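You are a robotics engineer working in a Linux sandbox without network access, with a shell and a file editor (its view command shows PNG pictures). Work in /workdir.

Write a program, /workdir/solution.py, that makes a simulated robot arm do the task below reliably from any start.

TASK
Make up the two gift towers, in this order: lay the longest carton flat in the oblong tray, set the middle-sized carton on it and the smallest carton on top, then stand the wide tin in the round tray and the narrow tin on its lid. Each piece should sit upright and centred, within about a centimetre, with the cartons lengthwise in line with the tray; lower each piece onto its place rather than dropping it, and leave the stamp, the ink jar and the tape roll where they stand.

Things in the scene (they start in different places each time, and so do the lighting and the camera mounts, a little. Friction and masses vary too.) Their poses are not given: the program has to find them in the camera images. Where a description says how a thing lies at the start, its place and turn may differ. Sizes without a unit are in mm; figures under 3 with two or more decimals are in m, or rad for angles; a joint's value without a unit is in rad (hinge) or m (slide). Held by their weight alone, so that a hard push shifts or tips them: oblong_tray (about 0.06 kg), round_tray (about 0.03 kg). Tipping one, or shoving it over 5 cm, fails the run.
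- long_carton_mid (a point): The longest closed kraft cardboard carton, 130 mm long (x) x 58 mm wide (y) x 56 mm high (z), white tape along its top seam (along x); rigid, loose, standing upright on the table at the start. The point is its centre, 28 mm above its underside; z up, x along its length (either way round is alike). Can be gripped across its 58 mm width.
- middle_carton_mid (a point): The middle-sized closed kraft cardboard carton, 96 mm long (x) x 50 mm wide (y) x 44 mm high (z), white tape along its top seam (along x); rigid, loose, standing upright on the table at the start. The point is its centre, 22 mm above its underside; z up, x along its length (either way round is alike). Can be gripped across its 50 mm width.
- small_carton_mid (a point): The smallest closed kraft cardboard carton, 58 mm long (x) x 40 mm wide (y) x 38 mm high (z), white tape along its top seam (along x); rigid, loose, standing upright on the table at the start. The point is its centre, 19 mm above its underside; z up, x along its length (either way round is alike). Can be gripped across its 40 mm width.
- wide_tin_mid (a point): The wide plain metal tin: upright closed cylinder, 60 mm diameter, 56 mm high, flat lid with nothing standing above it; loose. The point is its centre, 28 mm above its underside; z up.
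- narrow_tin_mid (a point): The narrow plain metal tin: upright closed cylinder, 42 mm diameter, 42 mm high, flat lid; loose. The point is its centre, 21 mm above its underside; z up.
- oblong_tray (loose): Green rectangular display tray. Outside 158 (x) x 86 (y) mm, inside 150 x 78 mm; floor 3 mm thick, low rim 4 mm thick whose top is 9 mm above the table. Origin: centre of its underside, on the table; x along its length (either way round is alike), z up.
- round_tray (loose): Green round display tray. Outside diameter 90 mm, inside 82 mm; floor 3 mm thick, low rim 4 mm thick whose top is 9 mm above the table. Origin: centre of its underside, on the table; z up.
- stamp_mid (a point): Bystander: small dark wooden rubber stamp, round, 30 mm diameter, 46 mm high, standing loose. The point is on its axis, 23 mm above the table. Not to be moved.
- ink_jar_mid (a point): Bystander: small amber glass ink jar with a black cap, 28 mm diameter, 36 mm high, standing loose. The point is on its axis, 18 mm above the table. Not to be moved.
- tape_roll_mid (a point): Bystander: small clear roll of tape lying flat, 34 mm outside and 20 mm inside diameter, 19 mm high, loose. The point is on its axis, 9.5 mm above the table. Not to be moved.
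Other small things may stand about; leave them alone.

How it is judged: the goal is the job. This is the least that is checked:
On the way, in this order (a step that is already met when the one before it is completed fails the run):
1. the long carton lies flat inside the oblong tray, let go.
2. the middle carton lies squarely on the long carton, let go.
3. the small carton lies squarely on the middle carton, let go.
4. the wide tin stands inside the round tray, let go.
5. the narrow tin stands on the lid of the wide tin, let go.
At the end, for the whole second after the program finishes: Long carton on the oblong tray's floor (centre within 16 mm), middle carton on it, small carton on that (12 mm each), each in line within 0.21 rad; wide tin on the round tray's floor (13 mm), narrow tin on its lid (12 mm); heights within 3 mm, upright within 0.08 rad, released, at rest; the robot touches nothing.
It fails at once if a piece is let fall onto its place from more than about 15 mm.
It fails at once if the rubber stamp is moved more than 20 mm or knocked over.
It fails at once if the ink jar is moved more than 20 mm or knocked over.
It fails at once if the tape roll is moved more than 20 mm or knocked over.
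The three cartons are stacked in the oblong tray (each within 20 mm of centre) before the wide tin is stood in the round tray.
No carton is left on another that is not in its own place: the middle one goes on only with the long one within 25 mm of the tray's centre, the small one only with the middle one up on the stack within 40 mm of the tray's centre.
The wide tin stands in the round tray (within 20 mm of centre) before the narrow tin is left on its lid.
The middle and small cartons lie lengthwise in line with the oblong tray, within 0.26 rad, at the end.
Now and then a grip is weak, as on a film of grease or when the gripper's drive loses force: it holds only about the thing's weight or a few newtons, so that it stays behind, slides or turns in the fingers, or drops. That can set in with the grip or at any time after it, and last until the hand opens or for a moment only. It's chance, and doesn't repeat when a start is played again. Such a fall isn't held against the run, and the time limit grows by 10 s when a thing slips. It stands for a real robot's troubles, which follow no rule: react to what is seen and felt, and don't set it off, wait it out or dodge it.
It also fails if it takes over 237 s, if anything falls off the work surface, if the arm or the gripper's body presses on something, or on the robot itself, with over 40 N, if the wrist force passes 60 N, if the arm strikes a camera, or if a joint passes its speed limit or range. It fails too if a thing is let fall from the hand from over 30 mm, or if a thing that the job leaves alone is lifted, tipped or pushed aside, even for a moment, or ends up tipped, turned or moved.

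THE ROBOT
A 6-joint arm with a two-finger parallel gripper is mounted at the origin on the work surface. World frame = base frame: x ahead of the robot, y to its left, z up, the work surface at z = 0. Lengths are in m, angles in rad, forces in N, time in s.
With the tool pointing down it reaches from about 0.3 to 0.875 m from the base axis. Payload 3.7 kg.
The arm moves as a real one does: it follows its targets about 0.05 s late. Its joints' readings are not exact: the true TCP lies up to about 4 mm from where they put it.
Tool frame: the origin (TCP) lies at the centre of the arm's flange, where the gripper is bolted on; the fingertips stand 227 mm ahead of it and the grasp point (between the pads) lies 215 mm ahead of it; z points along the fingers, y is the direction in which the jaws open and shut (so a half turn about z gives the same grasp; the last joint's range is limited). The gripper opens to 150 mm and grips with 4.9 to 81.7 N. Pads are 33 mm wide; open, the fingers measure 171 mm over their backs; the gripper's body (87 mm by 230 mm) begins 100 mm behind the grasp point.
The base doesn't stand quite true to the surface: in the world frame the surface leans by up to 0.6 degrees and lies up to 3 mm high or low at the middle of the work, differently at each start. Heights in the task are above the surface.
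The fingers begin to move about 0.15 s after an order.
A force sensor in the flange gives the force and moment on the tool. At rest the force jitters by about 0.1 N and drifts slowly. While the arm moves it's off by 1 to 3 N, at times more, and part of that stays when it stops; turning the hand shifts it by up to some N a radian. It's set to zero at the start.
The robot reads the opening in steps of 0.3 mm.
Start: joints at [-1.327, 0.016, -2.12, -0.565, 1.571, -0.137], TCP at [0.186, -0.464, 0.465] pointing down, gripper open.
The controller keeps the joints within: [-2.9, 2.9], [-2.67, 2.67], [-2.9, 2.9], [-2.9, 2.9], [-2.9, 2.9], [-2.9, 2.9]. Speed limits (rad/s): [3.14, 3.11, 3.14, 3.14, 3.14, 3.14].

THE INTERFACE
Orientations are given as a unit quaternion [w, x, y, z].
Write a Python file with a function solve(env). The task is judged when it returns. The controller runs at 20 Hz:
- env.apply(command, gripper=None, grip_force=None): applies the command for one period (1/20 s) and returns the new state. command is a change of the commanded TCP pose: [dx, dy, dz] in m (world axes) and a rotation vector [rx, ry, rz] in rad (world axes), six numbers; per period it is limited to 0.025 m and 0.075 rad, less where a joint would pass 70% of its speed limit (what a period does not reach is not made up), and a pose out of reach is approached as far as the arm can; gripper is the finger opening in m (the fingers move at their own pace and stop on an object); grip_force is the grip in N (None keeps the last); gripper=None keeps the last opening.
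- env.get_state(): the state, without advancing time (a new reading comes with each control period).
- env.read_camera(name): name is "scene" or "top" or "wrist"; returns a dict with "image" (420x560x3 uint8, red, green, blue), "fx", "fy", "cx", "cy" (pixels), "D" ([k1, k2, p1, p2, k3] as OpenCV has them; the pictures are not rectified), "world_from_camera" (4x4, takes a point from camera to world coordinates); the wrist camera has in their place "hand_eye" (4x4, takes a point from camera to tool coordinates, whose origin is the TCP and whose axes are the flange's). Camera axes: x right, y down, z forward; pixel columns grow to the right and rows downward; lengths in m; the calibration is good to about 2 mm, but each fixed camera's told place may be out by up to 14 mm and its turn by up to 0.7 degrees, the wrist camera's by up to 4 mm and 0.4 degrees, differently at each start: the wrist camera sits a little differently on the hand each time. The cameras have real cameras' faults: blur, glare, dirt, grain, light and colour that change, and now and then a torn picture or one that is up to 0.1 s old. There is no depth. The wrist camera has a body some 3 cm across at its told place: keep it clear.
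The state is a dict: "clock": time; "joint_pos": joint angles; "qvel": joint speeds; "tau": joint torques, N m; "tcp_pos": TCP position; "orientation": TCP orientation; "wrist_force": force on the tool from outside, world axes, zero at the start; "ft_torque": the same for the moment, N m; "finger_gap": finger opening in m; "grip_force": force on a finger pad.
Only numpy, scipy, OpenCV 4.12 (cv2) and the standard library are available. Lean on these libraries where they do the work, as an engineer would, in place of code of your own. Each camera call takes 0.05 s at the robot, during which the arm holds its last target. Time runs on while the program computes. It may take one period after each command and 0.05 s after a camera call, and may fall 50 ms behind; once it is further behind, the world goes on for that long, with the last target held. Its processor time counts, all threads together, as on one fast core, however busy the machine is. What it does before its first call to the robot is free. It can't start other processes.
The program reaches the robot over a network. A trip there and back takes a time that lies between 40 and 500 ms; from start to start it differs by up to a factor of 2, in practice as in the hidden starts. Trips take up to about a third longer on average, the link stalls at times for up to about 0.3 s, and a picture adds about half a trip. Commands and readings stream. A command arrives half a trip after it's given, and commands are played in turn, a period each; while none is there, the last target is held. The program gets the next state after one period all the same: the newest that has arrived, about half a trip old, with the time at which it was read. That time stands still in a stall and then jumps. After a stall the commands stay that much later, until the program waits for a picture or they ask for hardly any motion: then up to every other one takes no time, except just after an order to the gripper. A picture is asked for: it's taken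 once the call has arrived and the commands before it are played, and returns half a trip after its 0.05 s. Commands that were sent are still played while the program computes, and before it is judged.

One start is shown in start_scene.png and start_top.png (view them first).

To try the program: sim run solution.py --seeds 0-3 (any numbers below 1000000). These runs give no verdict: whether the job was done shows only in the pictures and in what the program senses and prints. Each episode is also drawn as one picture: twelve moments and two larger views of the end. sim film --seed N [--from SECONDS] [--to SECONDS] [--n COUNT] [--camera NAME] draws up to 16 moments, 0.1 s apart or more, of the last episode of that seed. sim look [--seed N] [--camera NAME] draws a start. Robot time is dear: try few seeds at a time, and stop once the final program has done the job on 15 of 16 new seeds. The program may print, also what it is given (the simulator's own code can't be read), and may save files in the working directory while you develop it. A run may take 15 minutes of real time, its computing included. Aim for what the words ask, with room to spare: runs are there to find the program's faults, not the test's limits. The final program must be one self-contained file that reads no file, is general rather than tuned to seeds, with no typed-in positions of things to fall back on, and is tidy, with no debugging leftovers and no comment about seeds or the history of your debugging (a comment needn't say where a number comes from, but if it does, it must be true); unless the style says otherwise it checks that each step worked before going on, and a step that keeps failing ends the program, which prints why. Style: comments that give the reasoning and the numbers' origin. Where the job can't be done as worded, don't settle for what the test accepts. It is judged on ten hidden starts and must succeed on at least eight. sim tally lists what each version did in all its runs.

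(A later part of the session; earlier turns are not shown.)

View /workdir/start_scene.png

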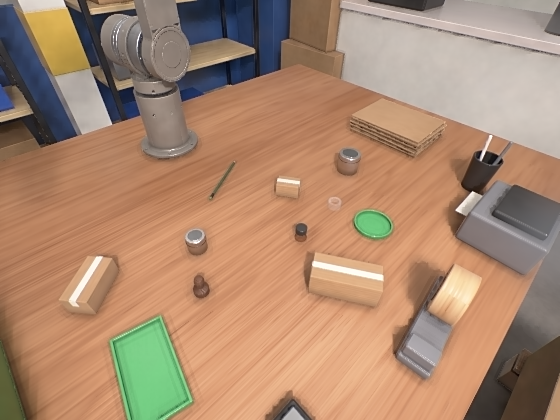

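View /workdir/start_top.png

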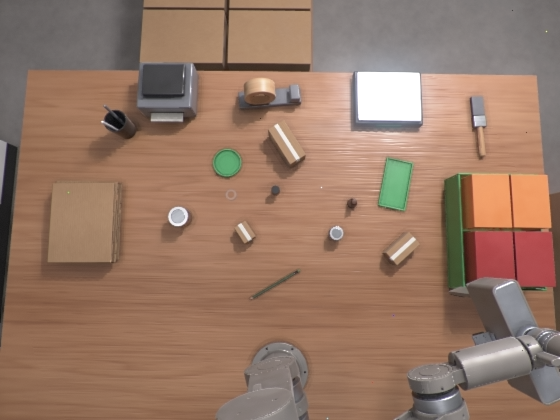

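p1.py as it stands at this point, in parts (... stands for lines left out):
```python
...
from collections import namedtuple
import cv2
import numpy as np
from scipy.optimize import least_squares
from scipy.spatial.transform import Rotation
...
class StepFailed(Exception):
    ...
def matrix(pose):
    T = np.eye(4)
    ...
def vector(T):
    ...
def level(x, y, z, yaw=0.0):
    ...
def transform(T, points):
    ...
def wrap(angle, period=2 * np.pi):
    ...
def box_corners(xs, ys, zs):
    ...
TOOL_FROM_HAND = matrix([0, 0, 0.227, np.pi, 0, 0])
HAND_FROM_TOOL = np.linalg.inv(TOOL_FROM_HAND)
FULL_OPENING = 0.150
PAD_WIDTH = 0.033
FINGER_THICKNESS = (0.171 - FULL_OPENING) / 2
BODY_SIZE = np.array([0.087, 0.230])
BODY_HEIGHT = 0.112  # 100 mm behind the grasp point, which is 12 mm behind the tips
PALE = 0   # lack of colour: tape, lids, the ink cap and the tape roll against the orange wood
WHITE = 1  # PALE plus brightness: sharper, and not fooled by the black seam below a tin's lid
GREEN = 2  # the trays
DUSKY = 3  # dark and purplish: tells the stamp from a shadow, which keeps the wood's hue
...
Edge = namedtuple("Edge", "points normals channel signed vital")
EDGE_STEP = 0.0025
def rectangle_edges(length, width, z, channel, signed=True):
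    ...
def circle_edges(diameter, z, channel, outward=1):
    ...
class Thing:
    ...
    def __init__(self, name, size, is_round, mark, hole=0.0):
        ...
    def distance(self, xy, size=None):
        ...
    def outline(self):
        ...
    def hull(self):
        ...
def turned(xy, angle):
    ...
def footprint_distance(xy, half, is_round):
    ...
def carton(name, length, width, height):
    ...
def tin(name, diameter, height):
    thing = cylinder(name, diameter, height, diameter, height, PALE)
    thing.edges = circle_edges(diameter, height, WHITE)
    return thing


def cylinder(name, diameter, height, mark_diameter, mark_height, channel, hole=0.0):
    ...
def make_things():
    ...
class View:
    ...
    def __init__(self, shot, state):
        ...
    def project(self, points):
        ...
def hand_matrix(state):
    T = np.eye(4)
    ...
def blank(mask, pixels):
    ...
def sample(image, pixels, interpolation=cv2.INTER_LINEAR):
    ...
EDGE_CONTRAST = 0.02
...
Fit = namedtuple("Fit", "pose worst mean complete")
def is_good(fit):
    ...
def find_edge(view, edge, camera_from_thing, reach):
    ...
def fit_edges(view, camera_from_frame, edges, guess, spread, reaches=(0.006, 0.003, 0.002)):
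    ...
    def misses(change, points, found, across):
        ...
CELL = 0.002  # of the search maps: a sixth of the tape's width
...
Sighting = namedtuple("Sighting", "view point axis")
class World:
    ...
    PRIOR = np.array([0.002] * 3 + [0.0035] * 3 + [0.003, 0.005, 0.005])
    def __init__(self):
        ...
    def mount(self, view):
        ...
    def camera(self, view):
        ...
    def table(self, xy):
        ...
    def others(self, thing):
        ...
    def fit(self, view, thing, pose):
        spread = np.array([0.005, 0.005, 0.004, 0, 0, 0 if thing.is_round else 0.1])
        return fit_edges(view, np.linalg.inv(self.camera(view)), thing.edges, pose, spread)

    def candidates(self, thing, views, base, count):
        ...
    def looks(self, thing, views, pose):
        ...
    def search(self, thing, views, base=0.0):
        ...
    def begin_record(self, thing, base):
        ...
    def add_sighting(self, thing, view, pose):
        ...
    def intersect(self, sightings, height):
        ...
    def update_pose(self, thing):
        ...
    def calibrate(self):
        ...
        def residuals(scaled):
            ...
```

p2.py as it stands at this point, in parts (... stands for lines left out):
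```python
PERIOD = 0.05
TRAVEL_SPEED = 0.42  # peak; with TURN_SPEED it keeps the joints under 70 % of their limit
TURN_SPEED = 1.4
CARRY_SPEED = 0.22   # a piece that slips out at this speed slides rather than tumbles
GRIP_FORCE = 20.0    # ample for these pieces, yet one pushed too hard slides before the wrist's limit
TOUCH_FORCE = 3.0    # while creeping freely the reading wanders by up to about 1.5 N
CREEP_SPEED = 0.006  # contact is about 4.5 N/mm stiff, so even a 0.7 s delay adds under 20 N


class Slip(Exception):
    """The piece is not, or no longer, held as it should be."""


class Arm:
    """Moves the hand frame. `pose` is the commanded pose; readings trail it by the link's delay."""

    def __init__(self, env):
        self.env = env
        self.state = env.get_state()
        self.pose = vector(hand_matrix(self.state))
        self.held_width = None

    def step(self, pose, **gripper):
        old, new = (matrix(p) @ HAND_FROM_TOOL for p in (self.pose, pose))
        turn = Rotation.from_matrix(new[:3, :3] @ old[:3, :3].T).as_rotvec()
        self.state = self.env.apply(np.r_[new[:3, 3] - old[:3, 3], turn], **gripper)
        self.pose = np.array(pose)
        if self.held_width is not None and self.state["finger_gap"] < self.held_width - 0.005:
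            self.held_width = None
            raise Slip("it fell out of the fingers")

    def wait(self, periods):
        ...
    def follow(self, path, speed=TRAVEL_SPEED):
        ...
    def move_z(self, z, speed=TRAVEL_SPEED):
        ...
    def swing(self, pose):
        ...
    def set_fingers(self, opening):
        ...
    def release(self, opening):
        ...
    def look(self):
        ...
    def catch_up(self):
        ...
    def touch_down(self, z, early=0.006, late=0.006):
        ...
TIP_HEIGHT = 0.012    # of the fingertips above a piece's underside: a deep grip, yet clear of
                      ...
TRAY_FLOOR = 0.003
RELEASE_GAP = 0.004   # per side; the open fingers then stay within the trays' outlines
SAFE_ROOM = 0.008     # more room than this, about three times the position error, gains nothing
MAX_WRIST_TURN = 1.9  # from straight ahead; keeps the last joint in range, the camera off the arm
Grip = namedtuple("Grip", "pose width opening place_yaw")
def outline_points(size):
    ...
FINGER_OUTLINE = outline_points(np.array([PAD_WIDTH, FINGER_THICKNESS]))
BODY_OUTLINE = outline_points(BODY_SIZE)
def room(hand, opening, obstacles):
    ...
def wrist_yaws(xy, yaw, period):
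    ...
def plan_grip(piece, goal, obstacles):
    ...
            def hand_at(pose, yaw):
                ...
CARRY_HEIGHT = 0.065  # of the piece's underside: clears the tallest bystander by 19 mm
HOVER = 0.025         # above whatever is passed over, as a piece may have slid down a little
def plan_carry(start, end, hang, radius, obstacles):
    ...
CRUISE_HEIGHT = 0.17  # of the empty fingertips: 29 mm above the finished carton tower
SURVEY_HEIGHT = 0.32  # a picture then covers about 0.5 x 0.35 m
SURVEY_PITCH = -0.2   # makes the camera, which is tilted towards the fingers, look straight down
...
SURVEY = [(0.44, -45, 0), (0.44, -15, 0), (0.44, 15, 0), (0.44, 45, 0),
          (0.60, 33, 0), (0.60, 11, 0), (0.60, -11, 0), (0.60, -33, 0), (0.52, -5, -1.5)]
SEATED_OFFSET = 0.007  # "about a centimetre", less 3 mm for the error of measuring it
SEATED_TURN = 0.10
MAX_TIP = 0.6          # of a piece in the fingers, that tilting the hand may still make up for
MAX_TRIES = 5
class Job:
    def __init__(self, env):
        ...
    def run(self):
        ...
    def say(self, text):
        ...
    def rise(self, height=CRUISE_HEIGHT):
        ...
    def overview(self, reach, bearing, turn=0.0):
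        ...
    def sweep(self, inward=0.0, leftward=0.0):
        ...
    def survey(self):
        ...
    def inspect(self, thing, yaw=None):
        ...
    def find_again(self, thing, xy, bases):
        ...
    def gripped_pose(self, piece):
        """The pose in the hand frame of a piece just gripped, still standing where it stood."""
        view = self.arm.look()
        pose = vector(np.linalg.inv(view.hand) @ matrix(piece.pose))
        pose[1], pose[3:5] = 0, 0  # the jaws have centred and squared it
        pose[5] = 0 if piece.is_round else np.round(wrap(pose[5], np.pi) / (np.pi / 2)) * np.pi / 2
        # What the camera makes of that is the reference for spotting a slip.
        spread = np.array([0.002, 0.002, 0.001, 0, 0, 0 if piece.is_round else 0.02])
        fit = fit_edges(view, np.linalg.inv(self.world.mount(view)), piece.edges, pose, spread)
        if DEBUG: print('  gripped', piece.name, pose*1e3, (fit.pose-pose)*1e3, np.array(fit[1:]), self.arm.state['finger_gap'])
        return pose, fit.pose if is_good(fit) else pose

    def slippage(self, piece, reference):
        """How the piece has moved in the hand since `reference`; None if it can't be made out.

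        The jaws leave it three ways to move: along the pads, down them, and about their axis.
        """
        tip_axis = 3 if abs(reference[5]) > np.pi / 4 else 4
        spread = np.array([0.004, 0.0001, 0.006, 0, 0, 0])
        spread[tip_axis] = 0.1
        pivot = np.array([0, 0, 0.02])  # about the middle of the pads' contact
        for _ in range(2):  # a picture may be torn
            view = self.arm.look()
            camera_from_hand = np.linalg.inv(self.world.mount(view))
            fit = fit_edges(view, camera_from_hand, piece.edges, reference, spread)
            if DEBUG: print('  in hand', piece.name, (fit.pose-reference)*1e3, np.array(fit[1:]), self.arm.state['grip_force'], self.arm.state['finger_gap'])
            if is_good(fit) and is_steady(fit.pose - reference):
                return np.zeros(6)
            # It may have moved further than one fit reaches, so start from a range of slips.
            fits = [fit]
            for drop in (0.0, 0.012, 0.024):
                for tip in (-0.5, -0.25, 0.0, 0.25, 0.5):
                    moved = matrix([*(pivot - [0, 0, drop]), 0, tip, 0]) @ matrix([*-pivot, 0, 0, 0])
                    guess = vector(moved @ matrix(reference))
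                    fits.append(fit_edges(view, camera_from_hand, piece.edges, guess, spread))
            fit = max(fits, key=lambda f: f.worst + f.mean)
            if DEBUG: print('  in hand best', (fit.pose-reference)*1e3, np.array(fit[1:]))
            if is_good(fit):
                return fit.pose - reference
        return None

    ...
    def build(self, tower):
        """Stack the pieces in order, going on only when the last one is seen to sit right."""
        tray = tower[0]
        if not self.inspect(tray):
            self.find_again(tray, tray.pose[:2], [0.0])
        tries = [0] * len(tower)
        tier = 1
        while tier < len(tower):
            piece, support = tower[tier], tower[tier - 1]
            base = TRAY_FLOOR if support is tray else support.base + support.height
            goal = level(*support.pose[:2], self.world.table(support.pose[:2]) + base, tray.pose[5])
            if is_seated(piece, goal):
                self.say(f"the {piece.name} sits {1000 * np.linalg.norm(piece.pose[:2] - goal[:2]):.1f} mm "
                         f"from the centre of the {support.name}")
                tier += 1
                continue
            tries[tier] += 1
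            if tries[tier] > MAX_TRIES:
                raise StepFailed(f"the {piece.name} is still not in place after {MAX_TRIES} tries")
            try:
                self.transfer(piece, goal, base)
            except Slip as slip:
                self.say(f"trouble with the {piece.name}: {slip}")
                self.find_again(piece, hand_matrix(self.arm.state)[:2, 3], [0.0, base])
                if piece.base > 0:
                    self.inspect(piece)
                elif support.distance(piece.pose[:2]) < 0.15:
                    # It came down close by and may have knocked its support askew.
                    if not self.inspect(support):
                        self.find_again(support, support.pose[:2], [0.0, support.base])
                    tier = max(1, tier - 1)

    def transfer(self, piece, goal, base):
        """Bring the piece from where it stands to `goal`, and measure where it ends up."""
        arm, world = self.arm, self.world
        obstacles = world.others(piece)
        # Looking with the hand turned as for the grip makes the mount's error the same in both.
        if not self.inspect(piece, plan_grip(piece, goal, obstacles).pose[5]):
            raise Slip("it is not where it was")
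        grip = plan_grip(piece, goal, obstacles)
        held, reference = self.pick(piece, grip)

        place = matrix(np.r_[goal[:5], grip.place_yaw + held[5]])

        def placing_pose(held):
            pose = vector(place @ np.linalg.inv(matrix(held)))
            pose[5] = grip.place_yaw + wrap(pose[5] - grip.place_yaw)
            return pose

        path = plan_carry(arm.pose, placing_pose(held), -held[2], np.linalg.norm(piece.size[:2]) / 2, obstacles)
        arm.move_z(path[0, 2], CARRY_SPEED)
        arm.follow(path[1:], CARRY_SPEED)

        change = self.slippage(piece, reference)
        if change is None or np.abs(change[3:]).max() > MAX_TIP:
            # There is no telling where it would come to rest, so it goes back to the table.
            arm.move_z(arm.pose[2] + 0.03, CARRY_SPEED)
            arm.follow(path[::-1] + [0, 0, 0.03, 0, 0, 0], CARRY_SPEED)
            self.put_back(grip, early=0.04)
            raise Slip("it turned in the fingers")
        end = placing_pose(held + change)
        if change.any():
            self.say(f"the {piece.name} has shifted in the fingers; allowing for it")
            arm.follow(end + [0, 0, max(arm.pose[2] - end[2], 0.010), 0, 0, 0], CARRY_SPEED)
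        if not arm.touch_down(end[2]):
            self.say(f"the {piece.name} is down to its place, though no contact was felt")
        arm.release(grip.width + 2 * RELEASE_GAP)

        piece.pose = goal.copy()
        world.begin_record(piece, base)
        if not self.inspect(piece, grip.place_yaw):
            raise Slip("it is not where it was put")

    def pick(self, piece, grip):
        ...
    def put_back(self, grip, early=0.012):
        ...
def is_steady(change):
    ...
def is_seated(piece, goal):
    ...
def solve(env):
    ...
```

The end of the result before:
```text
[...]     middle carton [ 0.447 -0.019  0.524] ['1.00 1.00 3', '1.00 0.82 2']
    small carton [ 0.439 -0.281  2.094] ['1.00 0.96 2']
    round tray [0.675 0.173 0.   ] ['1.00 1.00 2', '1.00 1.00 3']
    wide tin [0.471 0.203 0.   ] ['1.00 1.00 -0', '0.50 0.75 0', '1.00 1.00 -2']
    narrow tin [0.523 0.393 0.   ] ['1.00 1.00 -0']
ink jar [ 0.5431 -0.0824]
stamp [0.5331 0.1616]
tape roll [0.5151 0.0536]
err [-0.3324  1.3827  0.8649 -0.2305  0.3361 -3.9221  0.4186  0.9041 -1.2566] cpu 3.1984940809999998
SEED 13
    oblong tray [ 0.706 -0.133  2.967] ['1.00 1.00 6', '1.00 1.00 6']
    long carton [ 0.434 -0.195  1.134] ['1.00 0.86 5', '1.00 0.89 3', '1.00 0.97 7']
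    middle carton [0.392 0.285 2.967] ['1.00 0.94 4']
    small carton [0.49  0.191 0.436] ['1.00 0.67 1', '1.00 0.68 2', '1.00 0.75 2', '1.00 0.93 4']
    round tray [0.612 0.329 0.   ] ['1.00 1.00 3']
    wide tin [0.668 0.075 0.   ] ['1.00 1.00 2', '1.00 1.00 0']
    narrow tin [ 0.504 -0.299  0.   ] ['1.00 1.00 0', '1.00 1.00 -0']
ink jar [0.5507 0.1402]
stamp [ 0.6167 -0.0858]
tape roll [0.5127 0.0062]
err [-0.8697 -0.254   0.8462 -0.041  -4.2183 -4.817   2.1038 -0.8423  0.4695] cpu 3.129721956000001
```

```bash
cd /workdir; python3 - <<'E'
def rep(a,b):
    global s
    assert a in s,a
    s=s.replace(a,b)
s=open('p1.py').read()
rep("circle_edges(diameter, height, WHITE)","circle_edges(diameter - 0.0007, height, WHITE)  # the lid's rim is rounded")
rep("[0.005, 0.005, 0.004, 0","[0.005, 0.005, 0.008, 0")
open('p1.py','w').write(s)
s=open('p2.py').read()
rep('''class Slip(Exception):
    """The piece is not, or no longer, held as it should be."""
''','''class Slip(Exception):
    """The piece was not held as it should be, and has been left where it was picked."""


class Lost(Exception):
    """The piece is no longer where it was thought to be."""
''')
rep('raise Slip("it fell','raise Lost("it fell'); rep('raise Slip("it is not','raise Lost("it is not')
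rep('''                self.say(f"trouble with the {piece.name}: {slip}")
''','''                self.say(f"gripping the {piece.name} anew: {slip}")
            except Lost as loss:
                self.say(f"looking for the {piece.name}: {loss}")
''')
rep("np.array([0.002, 0.002, 0.001, 0, 0, 0 if","np.array([0.002, 0.002, 0.002, 0, 0, 0 if")
rep("piece.edges, pose, spread)","piece.edges, pose, spread, (0.004, 0.002))")
rep("fit_edges(view, camera_from_hand, piece.edges, reference, spread)","fit_edges(view, camera_from_hand, piece.edges, reference, spread, (0.002, 0.002))")
open('p2.py','w').write(s)
E
cat p1.py p2.py devtail.py > dev.py; sim run dev.py --seeds 22,24,33,9 > log1.txt; grep -v '^        ' log1.txt | cut -c1-170
```

```text
seed 22: ran (117.06 s, 5.1 s of it while the program computed)
  peaks (forces smoothed over 0.04 s; joint_speed as a share of its limit): {'wrist_N': 13.85, 'joint_speed': 0.44}
  printed:
     17.9 s  found everything
    [-0.505 -0.002 -0.164 -0.142 -0.334 -0.293 -0.371 -0.713 -0.599] [('oblong tray', array([ 0.701, -0.117,  0.113])), ('long carton', array([ 0.422, -0.287, -0.244])), 
      inspect oblong tray [-0.794 -0.748  1.972  0.     0.    -5.103] [1. 1. 1.]
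      grip long carton [ 0.  0. -0.] 0.076 0.008 0.0154
      inspect long carton [ 1.992 -0.57   5.607  0.     0.     1.663] [1.    0.967 1.   ]
      grip long carton [0. 0. 0.] 0.076 0.008 0.0154
      gripped long carton [ -0.54   0.   -12.71   0.     0.    -0.  ] [1.878 0.365 0.819 0.    0.    2.072] [0.974 0.747 0.   ] 0.057949999999999995
      in hand long carton [-0.072 -0.002  0.213  0.     3.463  0.   ] [0.974 0.732 0.   ] 19.973410964012146 0.057949999999999995
      in hand long carton [ 0.094 -0.014  0.16   0.     3.214  0.   ] [0.974 0.853 0.   ] 19.97335821390152 0.057949999999999995
      touch at -0.7940330064795664 -3.9000000000000354
      inspect long carton [ 3.347 -0.755  5.678  0.     0.     1.317] [1.    0.972 1.   ]
     43.1 s  the long carton sits 2.3 mm from the centre of the oblong tray
      grip middle carton [0. 0. 0.] 0.068 0.008 0.0153
      inspect middle carton [ 1.439 -0.177  3.856  0.     0.     0.227] [1.    0.753 1.   ]
      grip middle carton [0. 0. 0.] 0.068 0.008 0.0153
      gripped middle carton [ -0.349   0.    -12.742   0.      0.      0.   ] [ 1.383  0.353  0.244  0.     0.    -0.48 ] [1.    0.795 0.   ] 0.050019999999999995
      in hand middle carton [-0.019 -0.003  0.088  0.     2.248  0.   ] [1.    0.811 0.   ] 19.973910748958588 0.050019999999999995
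      in hand middle carton [ 0.238  0.01   0.453  0.    -2.612  0.   ] [1.    0.868 0.   ] 19.974325597286224 0.050019999999999995
      touch at -0.2827607294318274 -3.299999999999831
      inspect middle carton [ 2.687 -0.298  4.652  0.     0.     2.689] [1.    0.875 1.   ]
     58.4 s  the middle carton sits 1.4 mm from the centre of the long carton
      grip small carton [0. 0. 0.] 0.057999999999999996 0.008 0.0145
      inspect small carton [ 0.713  0.386  4.323  0.     0.    -3.783] [1.    0.711 1.   ]
      grip small carton [0. 0. 0.] 0.057999999999999996 0.008 0.0145
      gripped small carton [ -0.578   0.    -12.885   0.      0.     -0.   ] [-1.626  0.246  0.019  0.     0.     4.836] [1.    0.985 1.   ] 0.039955
      in hand small carton [ 0.28  -0.001 -0.081  0.    -8.511  0.   ] [1.    0.939 1.   ] 19.994703233242035 0.039955
      in hand small carton [  0.607   0.004  -0.066   0.    -17.278   0.   ] [1.    0.909 1.   ] 19.994949996471405 0.039955
      touch at -0.5093030071328108 -3.299999999999831
      inspect small carton [ 1.148 -0.467  1.73   0.     0.     4.247] [1.    0.817 1.   ]
     77.5 s  the small carton sits 0.5 mm from the centre of the middle carton
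      inspect round tray [-0.452  0.113 -1.522  0.     0.     0.   ] [1. 1. 1.]
      grip wide tin [ 0.     0.    -0.524] 0.078 0.008 0.0158
      inspect wide tin [-0.417  0.687 -0.976  0.     0.     0.   ] [1. 1. 1.]
      grip wide tin [ 0.     0.    -0.524] 0.078 0.008 0.0158
      gripped wide tin [ -0.495   0.    -12.852   0.      0.      0.   ] [-1.101  0.247 -1.199  0.     0.     0.   ] [0.909 0.977 1.   ] 0.05978
      in hand wide tin [ 0.106  0.003 -0.404  0.    -5.141  0.   ] [1. 1. 1.] 19.992772042751312 0.05978
      in hand wide tin [-0.163  0.003 -0.555  0.     0.759  0.   ] [1. 1. 1.] 19.99272108078003 0.05978
      touch at 0.058645054041427114 -3.000000000000032
      inspect wide tin [ 1.412  0.566 -2.115  0.     0.     0.   ] [1. 1. 1.]
    100.4 s  the wide tin sits 2.0 mm from the centre of the round tray
      grip narrow tin [0.    0.    0.262] 0.06 0.008 0.0159
      inspect narrow tin [-0.92  -0.012 -2.761  0.     0.     0.   ] [1. 1. 1.]
      grip narrow tin [0.    0.    0.262] 0.06 0.008 0.0159
      gripped narrow tin [ -0.346   0.    -12.728   0.      0.      0.   ] [-0.87   0.239 -0.982  0.     0.     0.   ] [1. 1. 1.] 0.041479999999999996
      in hand narrow tin [  0.15    0.002  -1.05    0.    -15.849   0.   ] [1. 1. 1.] 19.997066259384155 0.041479999999999996
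      in hand narrow tin [  0.072   0.001  -1.173   0.    -13.772   0.   ] [1. 1. 1.] 19.99704122543335 0.041479999999999996
      touch at 0.48576187910130686 -2.099999999999852
      inspect narrow tin [-0.044  1.146 -2.878  0.     0.     0.   ] [0.917 0.958 1.   ]
    115.5 s  the narrow tin sits 1.3 mm from the centre of the wide tin
    115.5 s  both towers stand
    saved data/run_95915.pkl
seed 24: ran (171.42 s, 6.44 s of it while the program computed)
  peaks (forces smoothed over 0.04 s; joint_speed as a share of its limit): {'wrist_N': 14.39, 'joint_speed': 0.44}
  printed:
     17.9 s  found everything
    [ 2.563  1.738  1.009 -4.121  3.253 -0.393  2.558  1.31   0.574] [('oblong tray', array([ 0.614, -0.313,  0.007])), ('long carton', array([ 0.518, -0.135, -0.293])), 
      inspect oblong tray [ 0.166  0.261 -0.751  0.     0.    -1.803] [1. 1. 1.]
      grip long carton [ 0.  0. -0.] 0.076 0.008 0.0155
      inspect long carton [ 1.144 -1.198  3.286  0.     0.     0.513] [1.    0.918 1.   ]
      grip long carton [ 0.  0. -0.] 0.076 0.008 0.0155
      gripped long carton [ -0.507   0.    -12.632   0.      0.      0.   ] [ 0.649 -0.177  1.165  0.     0.     2.453] [0.947 0.854 0.   ] 0.057949999999999995
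      in hand long carton [ -0.975  -0.018 -11.219   0.     10.002   0.   ] [0.927 0.92  0.   ] 20.000080168247223 0.057949999999999995
      in hand best [ -0.975  -0.018 -11.219   0.     10.002   0.   ] [0.927 0.92  0.   ]
     37.4 s  gripping the long carton anew: the grip did not hold
      grip long carton [ 0.  0. -0.] 0.076 0.008 0.0155
      inspect long carton [ 1.244 -1.182  3.737  0.     0.     3.925] [1.    0.929 1.   ]
      grip long carton [0. 0. 0.] 0.076 0.008 0.0155
      gripped long carton [ -0.338   0.    -12.561   0.      0.     -0.   ] [ 0.72  -0.049  0.755  0.     0.     3.062] [0.947 0.854 0.   ] 0.057949999999999995
      in hand long carton [-0.067 -0.003  0.173  0.     2.354  0.   ] [0.923 0.85  0.   ] 19.97533142566681 0.057949999999999995
      in hand long carton [-0.02   0.015  0.05   0.     0.43   0.   ] [0.923 0.834 0.   ] 19.97527778148651 0.057949999999999995
      touch at -0.4347063164457481 -3.6000000000000405
      inspect long carton [ 1.231 -0.686 -1.451  0.     0.     1.286] [1.    0.994 1.   ]
     53.6 s  the long carton sits 1.8 mm from the centre of the oblong tray
      grip middle carton [0. 0. 0.] 0.068 0.008 0.0153
      inspect middle carton [ 1.062  0.071  7.307  0.     0.    -3.37 ] [1.    0.924 1.   ]
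      grip middle carton [0. 0. 0.] 0.068 0.008 0.0153
      gripped middle carton [ -0.309   0.    -12.685   0.      0.      0.   ] [ 1.218 -0.033  1.569  0.     0.    -1.705] [0.914 0.778 0.   ] 0.050019999999999995
      in hand middle carton [ 0.144 -0.021  0.437  0.    -1.717  0.   ] [0.941 0.789 0.   ] 19.968645572662354 0.050019999999999995
      in hand middle carton [ 0.27   0.009  0.128  0.    -6.588  0.   ] [0.914 0.768 0.   ] 19.9684739112854 0.050019999999999995
      touch at -1.5834166717918348 -4.799999999999804
      inspect middle carton [ 0.555 -0.825 -1.344  0.     0.    -1.63 ] [1.    0.782 1.   ]
     71.7 s  the middle carton sits 1.3 mm from the centre of the long carton
      grip small carton [ 0.  0. -0.] 0.057999999999999996 0.008 0.0148
      inspect small carton [-0.214 -1.455  1.396  0.     0.     0.722] [1.    0.792 1.   ]
      grip small carton [0. 0. 0.] 0.057999999999999996 0.008 0.0148
      gripped small carton [ -0.202   0.    -12.671   0.      0.     -0.   ] [0.445 0.188 1.373 0.    0.    0.418] [1.    0.811 1.   ] 0.039955
      in hand small carton [-0.036 -0.008  0.315  0.     2.008  0.   ] [1.    0.811 1.   ] 19.935202896595 0.039955
      in hand small carton [ 0.057 -0.003  0.818  0.    11.404  0.   ] [1.    0.956 1.   ] 19.935496151447296 0.039955
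      touch at -1.9399404364593837 -5.099999999999799
      inspect small carton [ 2.069 -0.843 -2.223  0.     0.     1.861] [1.    0.579 1.   ]
      inspect small carton [ 2.136 -1.012 -1.491  0.     0.     9.837] [1.    0.748 1.   ]
     95.4 s  the small carton sits 2.4 mm from the centre of the middle carton
      inspect round tray [-0.284 -0.139  1.041  0.     0.     0.   ] [1. 1. 1.]
      grip wide tin [ 0.  0. -0.] 0.078 0.008 0.0159
      inspect wide tin [-0.29   0.424  0.46   0.     0.     0.   ] [1. 1. 1.]
      grip wide tin [ 0.  0. -0.] 0.078 0.008 0.0159
      gripped wide tin [ -0.373   0.    -12.624   0.      0.      0.   ] [-0.52   0.054 -1.13   0.     0.     0.   ] [0.333 0.659 1.   ] 0.05978
      in hand wide tin [  0.207   0.002  -1.421   0.    -14.249   0.   ] [0.333 0.678 1.   ] 19.993710815906525 0.05978
      in hand best [  10.083   -0.009   -0.608    0.    -164.96     0.   ] [0.444 0.67  1.   ]
      in hand wide tin [  0.2     0.001  -1.407   0.    -13.802   0.   ] [0.333 0.659 1.   ] 19.99387800693512 0.05978
      in hand best [  10.084   -0.009   -0.593    0.    -164.767    0.   ] [0.444 0.67  1.   ]
      touch at 0.3975396697900695 -2.1000000000000583
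    111.2 s  gripping the wide tin anew: the grip did not hold
      grip wide tin [ 0.  0. -0.] 0.078 0.008 0.0159
      inspect wide tin [ 1.33  -0.707  0.217  0.     0.     0.   ] [1. 1. 1.]
      grip wide tin [ 0.  0. -0.] 0.078 0.008 0.0159
      gripped wide tin [ -0.347   0.    -12.6     0.      0.      0.   ] [ 0.169  0.178 -1.016  0.     0.     0.   ] [0.333 0.659 1.   ] 0.05978
      in hand wide tin [ 0.643  0.008 -1.219  0.    -9.128  0.   ] [0.444 0.706 1.   ] 19.993529319763184 0.05978
      in hand best [ 0.643  0.008 -1.219  0.    -9.128  0.   ] [0.444 0.706 1.   ]
      in hand wide tin [ 0.649  0.008 -1.21   0.    -9.231  0.   ] [0.444 0.687 1.   ] 19.993437230587006 0.05978
      in hand best [  0.718   0.009  -1.26    0.    -10.518   0.   ] [0.444 0.703 1.   ]
      touch at 0.29644243162048856 -2.1000000000000534
    122.9 s  gripping the wide tin anew: the grip did not hold
      grip wide tin [ 0.  0. -0.] 0.078 0.008 0.0159
      inspect wide tin [ 2.175 -0.721  0.356  0.     0.     0.   ] [1. 1. 1.]
      grip wide tin [0. 0. 0.] 0.078 0.008 0.0159
      gripped wide tin [ -0.569   0.    -12.89    0.      0.      0.   ] [ 0.806  0.293 -1.279  0.     0.     0.   ] [0.444 0.723 1.   ] 0.05978
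      in hand wide tin [  2.823   0.018  -4.996   0.    -27.363   0.   ] [0.769 0.881 1.   ] 19.999860227108 0.05978
      in hand best [ 0.451  0.019 -7.683  0.    -1.686  0.   ] [0.846 0.962 1.   ]
      touch at 5.925710912991406 2.9999999999999507
    132.4 s  gripping the wide tin anew: the grip did not hold
      grip wide tin [0. 0. 0.] 0.078 0.008 0.0159
      inspect wide tin [ 3.003 -0.592  0.397  0.     0.     0.   ] [1. 1. 1.]
      grip wide tin [0. 0. 0.] 0.078 0.008 0.0159
      gripped wide tin [ -0.228   0.    -12.502   0.      0.      0.   ] [ 1.341  0.457 -1.195  0.     0.     0.   ] [0.556 0.748 1.   ] 0.05978
      in hand wide tin [ 0.18   0.001 -0.231  0.    -3.835  0.   ] [0.556 0.748 1.   ] 19.993075132369995 0.05978
      in hand wide tin [ 0.399 -0.005 -0.03   0.    -6.667  0.   ] [0.556 0.77  1.   ] 19.99336302280426 0.05978
      touch at 1.2311397214286313 -1.8000000000000447
      inspect wide tin [3.595 1.684 0.866 0.    0.    0.   ] [1. 1. 1.]
    148.9 s  the wide tin sits 3.9 mm from the centre of the round tray
      grip narrow tin [ 0.     0.    -0.785] 0.06 0.008 0.016
      inspect narrow tin [ 0.017  0.478 -3.375  0.     0.     0.   ] [1. 1. 1.]
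      grip narrow tin [ 0.     0.    -0.785] 0.06 0.008 0.016
      gripped narrow tin [ -0.646   0.    -12.784   0.      0.      0.   ] [ 0.107  0.927 -0.984  0.     0.     0.   ] [0.333 0.771 1.   ] 0.041479999999999996
      in hand narrow tin [  1.327   0.013  -2.6     0.    -50.279   0.   ] [1. 1. 1.] 19.986445605754852 0.041479999999999996
      in hand narrow tin [  1.302   0.012  -2.657   0.    -45.855   0.   ] [1. 1. 1.] 19.98625159263611 0.041479999999999996
      touch at 5.490463708868812 1.8000000000000793
      inspect narrow tin [0.419 1.315 0.199 0.    0.    0.   ] [0.917 0.958 1.   ]
    169.8 s  the narrow tin sits 1.4 mm from the centre of the wide tin
    169.8 s  both towers stand
    saved data/run_97535.pkl
seed 33: ran (148.29 s, 5.46 s of it while the program computed)
  peaks (forces smoothed over 0.04 s; joint_speed as a share of its limit): {'wrist_N': 20.99, 'joint_speed': 0.52}
  printed:
     20.0 s  found everything
    [ 0.922  2.382  0.829 -2.317  1.107 -7.726  1.927  1.206 -1.849] [('oblong tray', array([ 0.546, -0.272, -0.172])), ('long carton', array([0.431, 0.002, 0.238])), ('m
      inspect oblong tray [ 0.745  0.089  1.094  0.     0.    -0.614] [1. 1. 1.]
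      grip long carton [ 0.  0. -0.] 0.076 0.008 0.0155
      inspect long carton [ 1.625 -0.268  3.751  0.     0.    -0.791] [1.    0.961 1.   ]
      grip long carton [ 0.  0. -0.] 0.076 0.008 0.0155
      gripped long carton [ -0.495   0.    -12.798   0.      0.     -0.   ] [ 1.18  -1.406  0.721  0.     0.    -0.415] [0.949 0.937 0.   ] 0.057949999999999995
      in hand long carton [ -0.526  -0.031 -11.442   0.     13.749   0.   ] [0.929 0.945 0.   ] 20.000271499156952 0.057949999999999995
      in hand best [ -2.019  -0.014 -11.21   -0.106  39.288  -0.013] [0.951 0.955 0.   ]
     40.8 s  gripping the long carton anew: the grip did not hold
      grip long carton [ 0.  0. -0.] 0.076 0.008 0.0155
      inspect long carton [ 1.679 -0.957  3.506  0.     0.     2.011] [1.    0.961 1.   ]
      grip long carton [0. 0. 0.] 0.076 0.008 0.0155
      gripped long carton [ -0.472   0.    -12.803   0.      0.      0.   ] [ 1.352 -1.251  0.527  0.     0.    -0.295] [0.949 0.927 0.   ] 0.057949999999999995
      in hand long carton [-0.162  0.004  0.024  0.     4.875  0.   ] [0.923 0.923 0.   ] 19.992561042308807 0.057949999999999995
      in hand long carton [-0.058 -0.006  0.12   0.     1.994  0.   ] [0.923 0.7   0.   ] 19.992499351501465 0.057949999999999995
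      touch at -0.14699187347530507 -4.2000000000000455
      inspect long carton [ 2.055 -2.174  0.061  0.     0.     2.825] [1.    0.785 1.   ]
     59.3 s  the long carton sits 3.0 mm from the centre of the oblong tray
      grip middle carton [0. 0. 0.] 0.068 0.008 0.0144
      inspect middle carton [-1.446 -0.088 -1.425  0.     0.     1.807] [1.    0.842 1.   ]
      grip middle carton [0. 0. 0.] 0.068 0.008 0.0144
      gripped middle carton [ -0.587   0.    -12.635   0.      0.      0.   ] [-0.877 -0.79  -0.472  0.     0.     1.59 ] [0.914 0.863 0.   ] 0.050019999999999995
      in hand middle carton [-0.41   0.002 -0.067  0.     6.494  0.   ] [0.941 0.895 0.   ] 19.984707534313202 0.050019999999999995
      in hand middle carton [-0.164  0.017  0.415  0.     3.669  0.   ] [0.912 0.827 0.   ] 19.985296726226807 0.050019999999999995
      touch at 0.784935418078031 -2.999999999999836
      inspect middle carton [ 1.267 -1.639 -1.099  0.     0.     3.54 ] [1.    0.818 1.   ]
     77.0 s  the middle carton sits 2.8 mm from the centre of the long carton
      grip small carton [ 0.     0.    -3.142] 0.057999999999999996 0.008 0.0144
      inspect small carton [-0.138 -0.572  4.86   0.     0.    -2.221] [1.    0.992 1.   ]
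      grip small carton [ 0.     0.    -3.142] 0.057999999999999996 0.008 0.0144
      gripped small carton [ -0.591   0.    -12.772   0.      0.      0.   ] [-0.961 -0.711 -0.35   0.     0.    -0.529] [1.    0.944 1.   ] 0.039955
      in hand small carton [  0.335   0.     -0.11    0.    -10.481   0.   ] [1.    0.944 1.   ] 19.960202872753143 0.039955
      in hand small carton [  0.611   0.011   0.477   0.    -18.46    0.   ] [1.    0.915 1.   ] 19.95966464281082 0.039955
      touch at 0.1780716667414417 -3.5999999999998256
      inspect small carton [ 1.226 -1.267 -0.78   0.     0.     0.761] [1.    0.816 1.   ]
     96.3 s  the small carton sits 1.8 mm from the centre of the middle carton
      inspect round tray [-0.547  0.042 -2.086  0.     0.     0.   ] [1. 1. 1.]
      grip wide tin [0.    0.    0.524] 0.078 0.008 0.0159
      inspect wide tin [ 0.03  -0.117 -0.764  0.     0.     0.   ] [1. 1. 1.]
      grip wide tin [0.    0.    0.524] 0.078 0.008 0.0159
      gripped wide tin [ -0.138   0.    -12.518   0.      0.      0.   ] [-0.946 -0.347 -1.18   0.     0.     0.   ] [0.462 0.718 1.   ] 0.05978
      in hand wide tin [-0.559 -0.017 -1.76   0.    -9.52   0.   ] [0.4   0.754 1.   ] 19.999845921993256 0.05978
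      in hand best [  17.252    0.002    3.482    0.    -546.957    0.   ] [0.583 0.691 1.   ]
      touch at 0.4954867831956072 -2.1000000000000445
    110.9 s  gripping the wide tin anew: the grip did not hold
      grip wide tin [0.    0.    0.524] 0.078 0.008 0.0159
      inspect wide tin [ 1.365  0.145 -1.316  0.     0.     0.   ] [1. 1. 1.]
      grip wide tin [0.    0.    0.524] 0.078 0.008 0.0159
      gripped wide tin [ -0.224   0.    -12.583   0.      0.      0.   ] [ 0.148 -0.301 -0.955  0.     0.     0.   ] [0.5   0.678 1.   ] 0.05978
      in hand wide tin [ 0.38  -0.002 -0.683  0.    -9.711  0.   ] [0.5   0.753 1.   ] 19.999789595603943 0.05978
      in hand wide tin [-0.043  0.    -0.529  0.    -3.419  0.   ] [0.5   0.737 1.   ] 20.000064969062805 0.05978
      touch at -1.3496270324508501 -5.100000000000035
      inspect wide tin [ 3.558  0.258 -2.015  0.     0.     0.   ] [1. 1. 1.]
    128.8 s  the wide tin sits 4.0 mm from the centre of the round tray
      grip narrow tin [ 0.     0.    -0.262] 0.06 0.008 0.0159
      inspect narrow tin [-1.09   0.605 -3.296  0.     0.     0.   ] [1. 1. 1.]
      grip narrow tin [ 0.     0.    -0.262] 0.06 0.008 0.0159
      gripped narrow tin [ -0.568   0.    -12.779   0.      0.      0.   ] [-0.597  0.084 -0.906  0.     0.     0.   ] [0.8  0.95 1.  ] 0.041479999999999996
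      in hand narrow tin [ -0.386  -0.005  -2.364   0.    -15.593   0.   ] [1. 1. 1.] 19.991678595542908 0.041479999999999996
      in hand narrow tin [  0.058  -0.001  -2.004   0.    -22.872   0.   ] [1. 1. 1.] 19.991590082645416 0.041479999999999996
      touch at 0.38096489490943575 -2.999999999999836
      inspect narrow tin [ 1.43   0.808 -2.73   0.     0.     0.   ] [0.833 0.938 1.   ]
    146.7 s  the narrow tin sits 2.3 mm from the centre of the wide tin
    146.7 s  both towers stand
    saved data/run_41696.pkl
seed 9: ran (158.72 s, 8.19 s of it while the program computed)
  peaks (forces smoothed over 0.04 s; joint_speed as a share of its limit): {'wrist_N': 35.3, 'joint_speed': 0.49}
  printed:
     19.8 s  found everything
    [-0.419  0.448  0.744 -0.96  -1.822 -3.115  1.782 -0.179 -3.75 ] [('oblong tray', array([ 0.517, -0.26 ,  0.195])), ('long carton', array([ 0.476, -0.037, -0.839])), 
      inspect oblong tray [ 0.409 -0.092  1.908  0.     0.     0.161] [1. 1. 1.]
      grip long carton [0. 0. 0.] 0.076 0.008 0.0146
      inspect long carton [-0.681  0.459  0.699  0.     0.    -0.018] [1.    0.676 1.   ]
      grip long carton [0. 0. 0.] 0.076 0.008 0.0146
      gripped long carton [ -0.162   0.    -12.349   0.      0.      0.   ] [-0.069 -0.828  0.881  0.     0.     3.446] [1.    0.731 0.   ] 0.057949999999999995
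      in hand long carton [ -0.908  -0.052 -11.935   0.     -6.677   0.   ] [1.    0.836 0.   ] 20.000525414943695 0.057949999999999995
      in hand best [ -0.607  -0.01  -12.925   0.    -12.739   0.   ] [1.    0.871 0.   ]
     41.1 s  gripping the long carton anew: the grip did not hold
      grip long carton [0. 0. 0.] 0.076 0.008 0.0146
      inspect long carton [0.134 0.047 0.227 0.    0.    3.491] [1.    0.691 1.   ]
      grip long carton [0. 0. 0.] 0.076 0.008 0.0146
      gripped long carton [ -0.502   0.    -12.748   0.      0.      0.   ] [ 0.166 -0.815  1.085  0.     0.     2.204] [1.    0.712 0.   ] 0.057949999999999995
      in hand long carton [ 0.34  -0.032 -4.795  0.    -7.306  0.   ] [1.    0.749 0.   ] 19.99999612569809 0.057949999999999995
      in hand best [-0.552 -0.037 -4.815  0.    -9.284  0.   ] [1.    0.893 0.   ]
      touch at 5.267067163605074 1.799999999999944
     52.2 s  gripping the long carton anew: the grip did not hold
      grip long carton [0. 0. 0.] 0.076 0.008 0.0146
      inspect long carton [ 1.523 -0.19   0.242  0.     0.    -0.282] [1.    0.672 1.   ]
      grip long carton [0. 0. 0.] 0.076 0.008 0.0146
      gripped long carton [ -0.216   0.    -12.381   0.      0.      0.   ] [ 0.855 -1.044  0.965  0.     0.     3.101] [1.    0.703 0.   ] 0.057949999999999995
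      in hand long carton [ 0.25  -0.014  0.219  0.    -1.905  0.   ] [1.    0.688 0.   ] 19.985416531562805 0.057949999999999995
      in hand long carton [-0.931 -0.015  0.275  0.    -2.86   0.   ] [1.    0.826 0.   ] 19.984762966632843 0.057949999999999995
      touch at 0.080924626635899 -3.600000000000051
      inspect long carton [ 5.412 -1.38   6.73   0.     0.     2.967] [1.    0.934 1.   ]
     70.7 s  the long carton sits 4.0 mm from the centre of the oblong tray
      grip middle carton [0. 0. 0.] 0.068 0.008 0.0149
      inspect middle carton [ 0.973 -0.087  1.189  0.     0.     0.562] [1. 1. 1.]
      grip middle carton [ 0.  0. -0.] 0.068 0.008 0.0149
      gripped middle carton [ -0.303   0.    -12.391   0.      0.     -0.   ] [-0.149 -0.88   0.656  0.     0.     1.76 ] [1.    0.771 0.   ] 0.050019999999999995
      in hand middle carton [-0.456  0.     0.073  0.     2.264  0.   ] [1.    0.924 0.   ] 19.961891770362854 0.050019999999999995
      in hand middle carton [-0.602 -0.019  0.2    0.     2.057  0.   ] [1.    0.947 0.   ] 19.96175229549408 0.050019999999999995
      touch at -0.4236716330911078 -3.5999999999998256
      inspect middle carton [ 4.598 -1.795  6.407  0.     0.     0.324] [1.    0.783 1.   ]
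     87.9 s  the middle carton sits 3.5 mm from the centre of the long carton
      grip small carton [0. 0. 0.] 0.057999999999999996 0.008 0.0149
      inspect small carton [ 0.939 -1.038  4.848  0.     0.    -1.033] [1.    0.983 1.   ]
      grip small carton [ 0.  0. -0.] 0.057999999999999996 0.008 0.0149
      gripped small carton [ -0.249   0.    -12.399   0.      0.      0.   ] [-0.622 -0.909  0.474  0.     0.     1.579] [1.    0.886 1.   ] 0.039955
      in hand small carton [ 0.046 -0.002 -0.005  0.    -2.277  0.   ] [1.    0.944 1.   ] 19.985000789165497 0.039955
      in hand small carton [ 0.123 -0.003  0.182  0.    -0.885  0.   ] [1.    0.967 1.   ] 19.985521137714386 0.039955
      touch at -0.34750031713996765 -3.8999999999998343
      inspect small carton [ 1.945 -1.872  2.938  0.     0.     1.384] [0.957 0.45  1.   ]
      inspect small carton [ 2.319 -1.605  6.158  0.     0.     5.284] [0.957 0.554 1.   ]
    108.9 s  looking for the small carton: it is not where it was put
      inspect small carton [ 3.143 -0.074  4.319  0.     0.     0.021] [1.    0.544 1.   ]
      inspect small carton [ 1.151 -0.29   6.209  0.     0.     0.132] [1.    0.599 1.   ]
    117.7 s  the small carton sits 2.2 mm from the centre of the middle carton
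      inspect round tray [-0.588 -0.439 -0.335  0.     0.     0.   ] [1. 1. 1.]
      grip wide tin [0. 0. 0.] 0.078 0.008 0.0159
      inspect wide tin [-0.922 -0.225 -3.59   0.     0.     0.   ] [1. 1. 1.]
      grip wide tin [0. 0. 0.] 0.078 0.008 0.0159
      gripped wide tin [ -0.194   0.    -12.306   0.      0.      0.   ] [-1.016 -0.618 -1.42   0.     0.     0.   ] [1. 1. 1.] 0.05978
      in hand wide tin [-0.126  0.    -0.571  0.    -2.119  0.   ] [1. 1. 1.] 19.99283641576767 0.05978
      in hand wide tin [-0.056 -0.001 -0.791  0.    -5.76   0.   ] [1. 1. 1.] 19.992846250534058 0.05978
      touch at 1.1446191837334931 -2.700000000000034
      inspect wide tin [ 2.349  0.469 -1.782  0.     0.     0.   ] [1. 1. 1.]
    141.3 s  the wide tin sits 2.8 mm from the centre of the round tray
      grip narrow tin [0.    0.    0.524] 0.06 0.008 0.0159
      inspect narrow tin [-0.773 -0.535 -2.971  0.     0.     0.   ] [1. 1. 1.]
      grip narrow tin [0.    0.    0.524] 0.06 0.008 0.0159
      gripped narrow tin [ -0.132   0.    -12.255   0.      0.      0.   ] [-1.198 -0.649 -0.873  0.     0.     0.   ] [1. 1. 1.] 0.041479999999999996
      in hand narrow tin [  0.136   0.     -0.986   0.    -14.671   0.   ] [1. 1. 1.] 19.999275505542755 0.041479999999999996
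      in hand narrow tin [  0.203   0.     -1.093   0.    -15.296   0.   ] [1. 1. 1.] 19.999400675296783 0.041479999999999996
      touch at 0.10871405589737981 -3.299999999999831
      inspect narrow tin [ 0.308  1.856 -3.767  0.     0.     0.   ] [0.917 0.958 1.   ]
    157.1 s  the narrow tin sits 2.2 mm from the centre of the wide tin
    157.1 s  both towers stand
    saved data/run_33509.pkl
seed 9 drawn, picture: /workdir/pics/film_16_9.png
seed 22 drawn, picture: /workdir/pics/film_16_22.png
seed 24 drawn, picture: /workdir/pics/film_16_24.png
seed 33 drawn, picture: /workdir/pics/film_16_33.png
4 run
```

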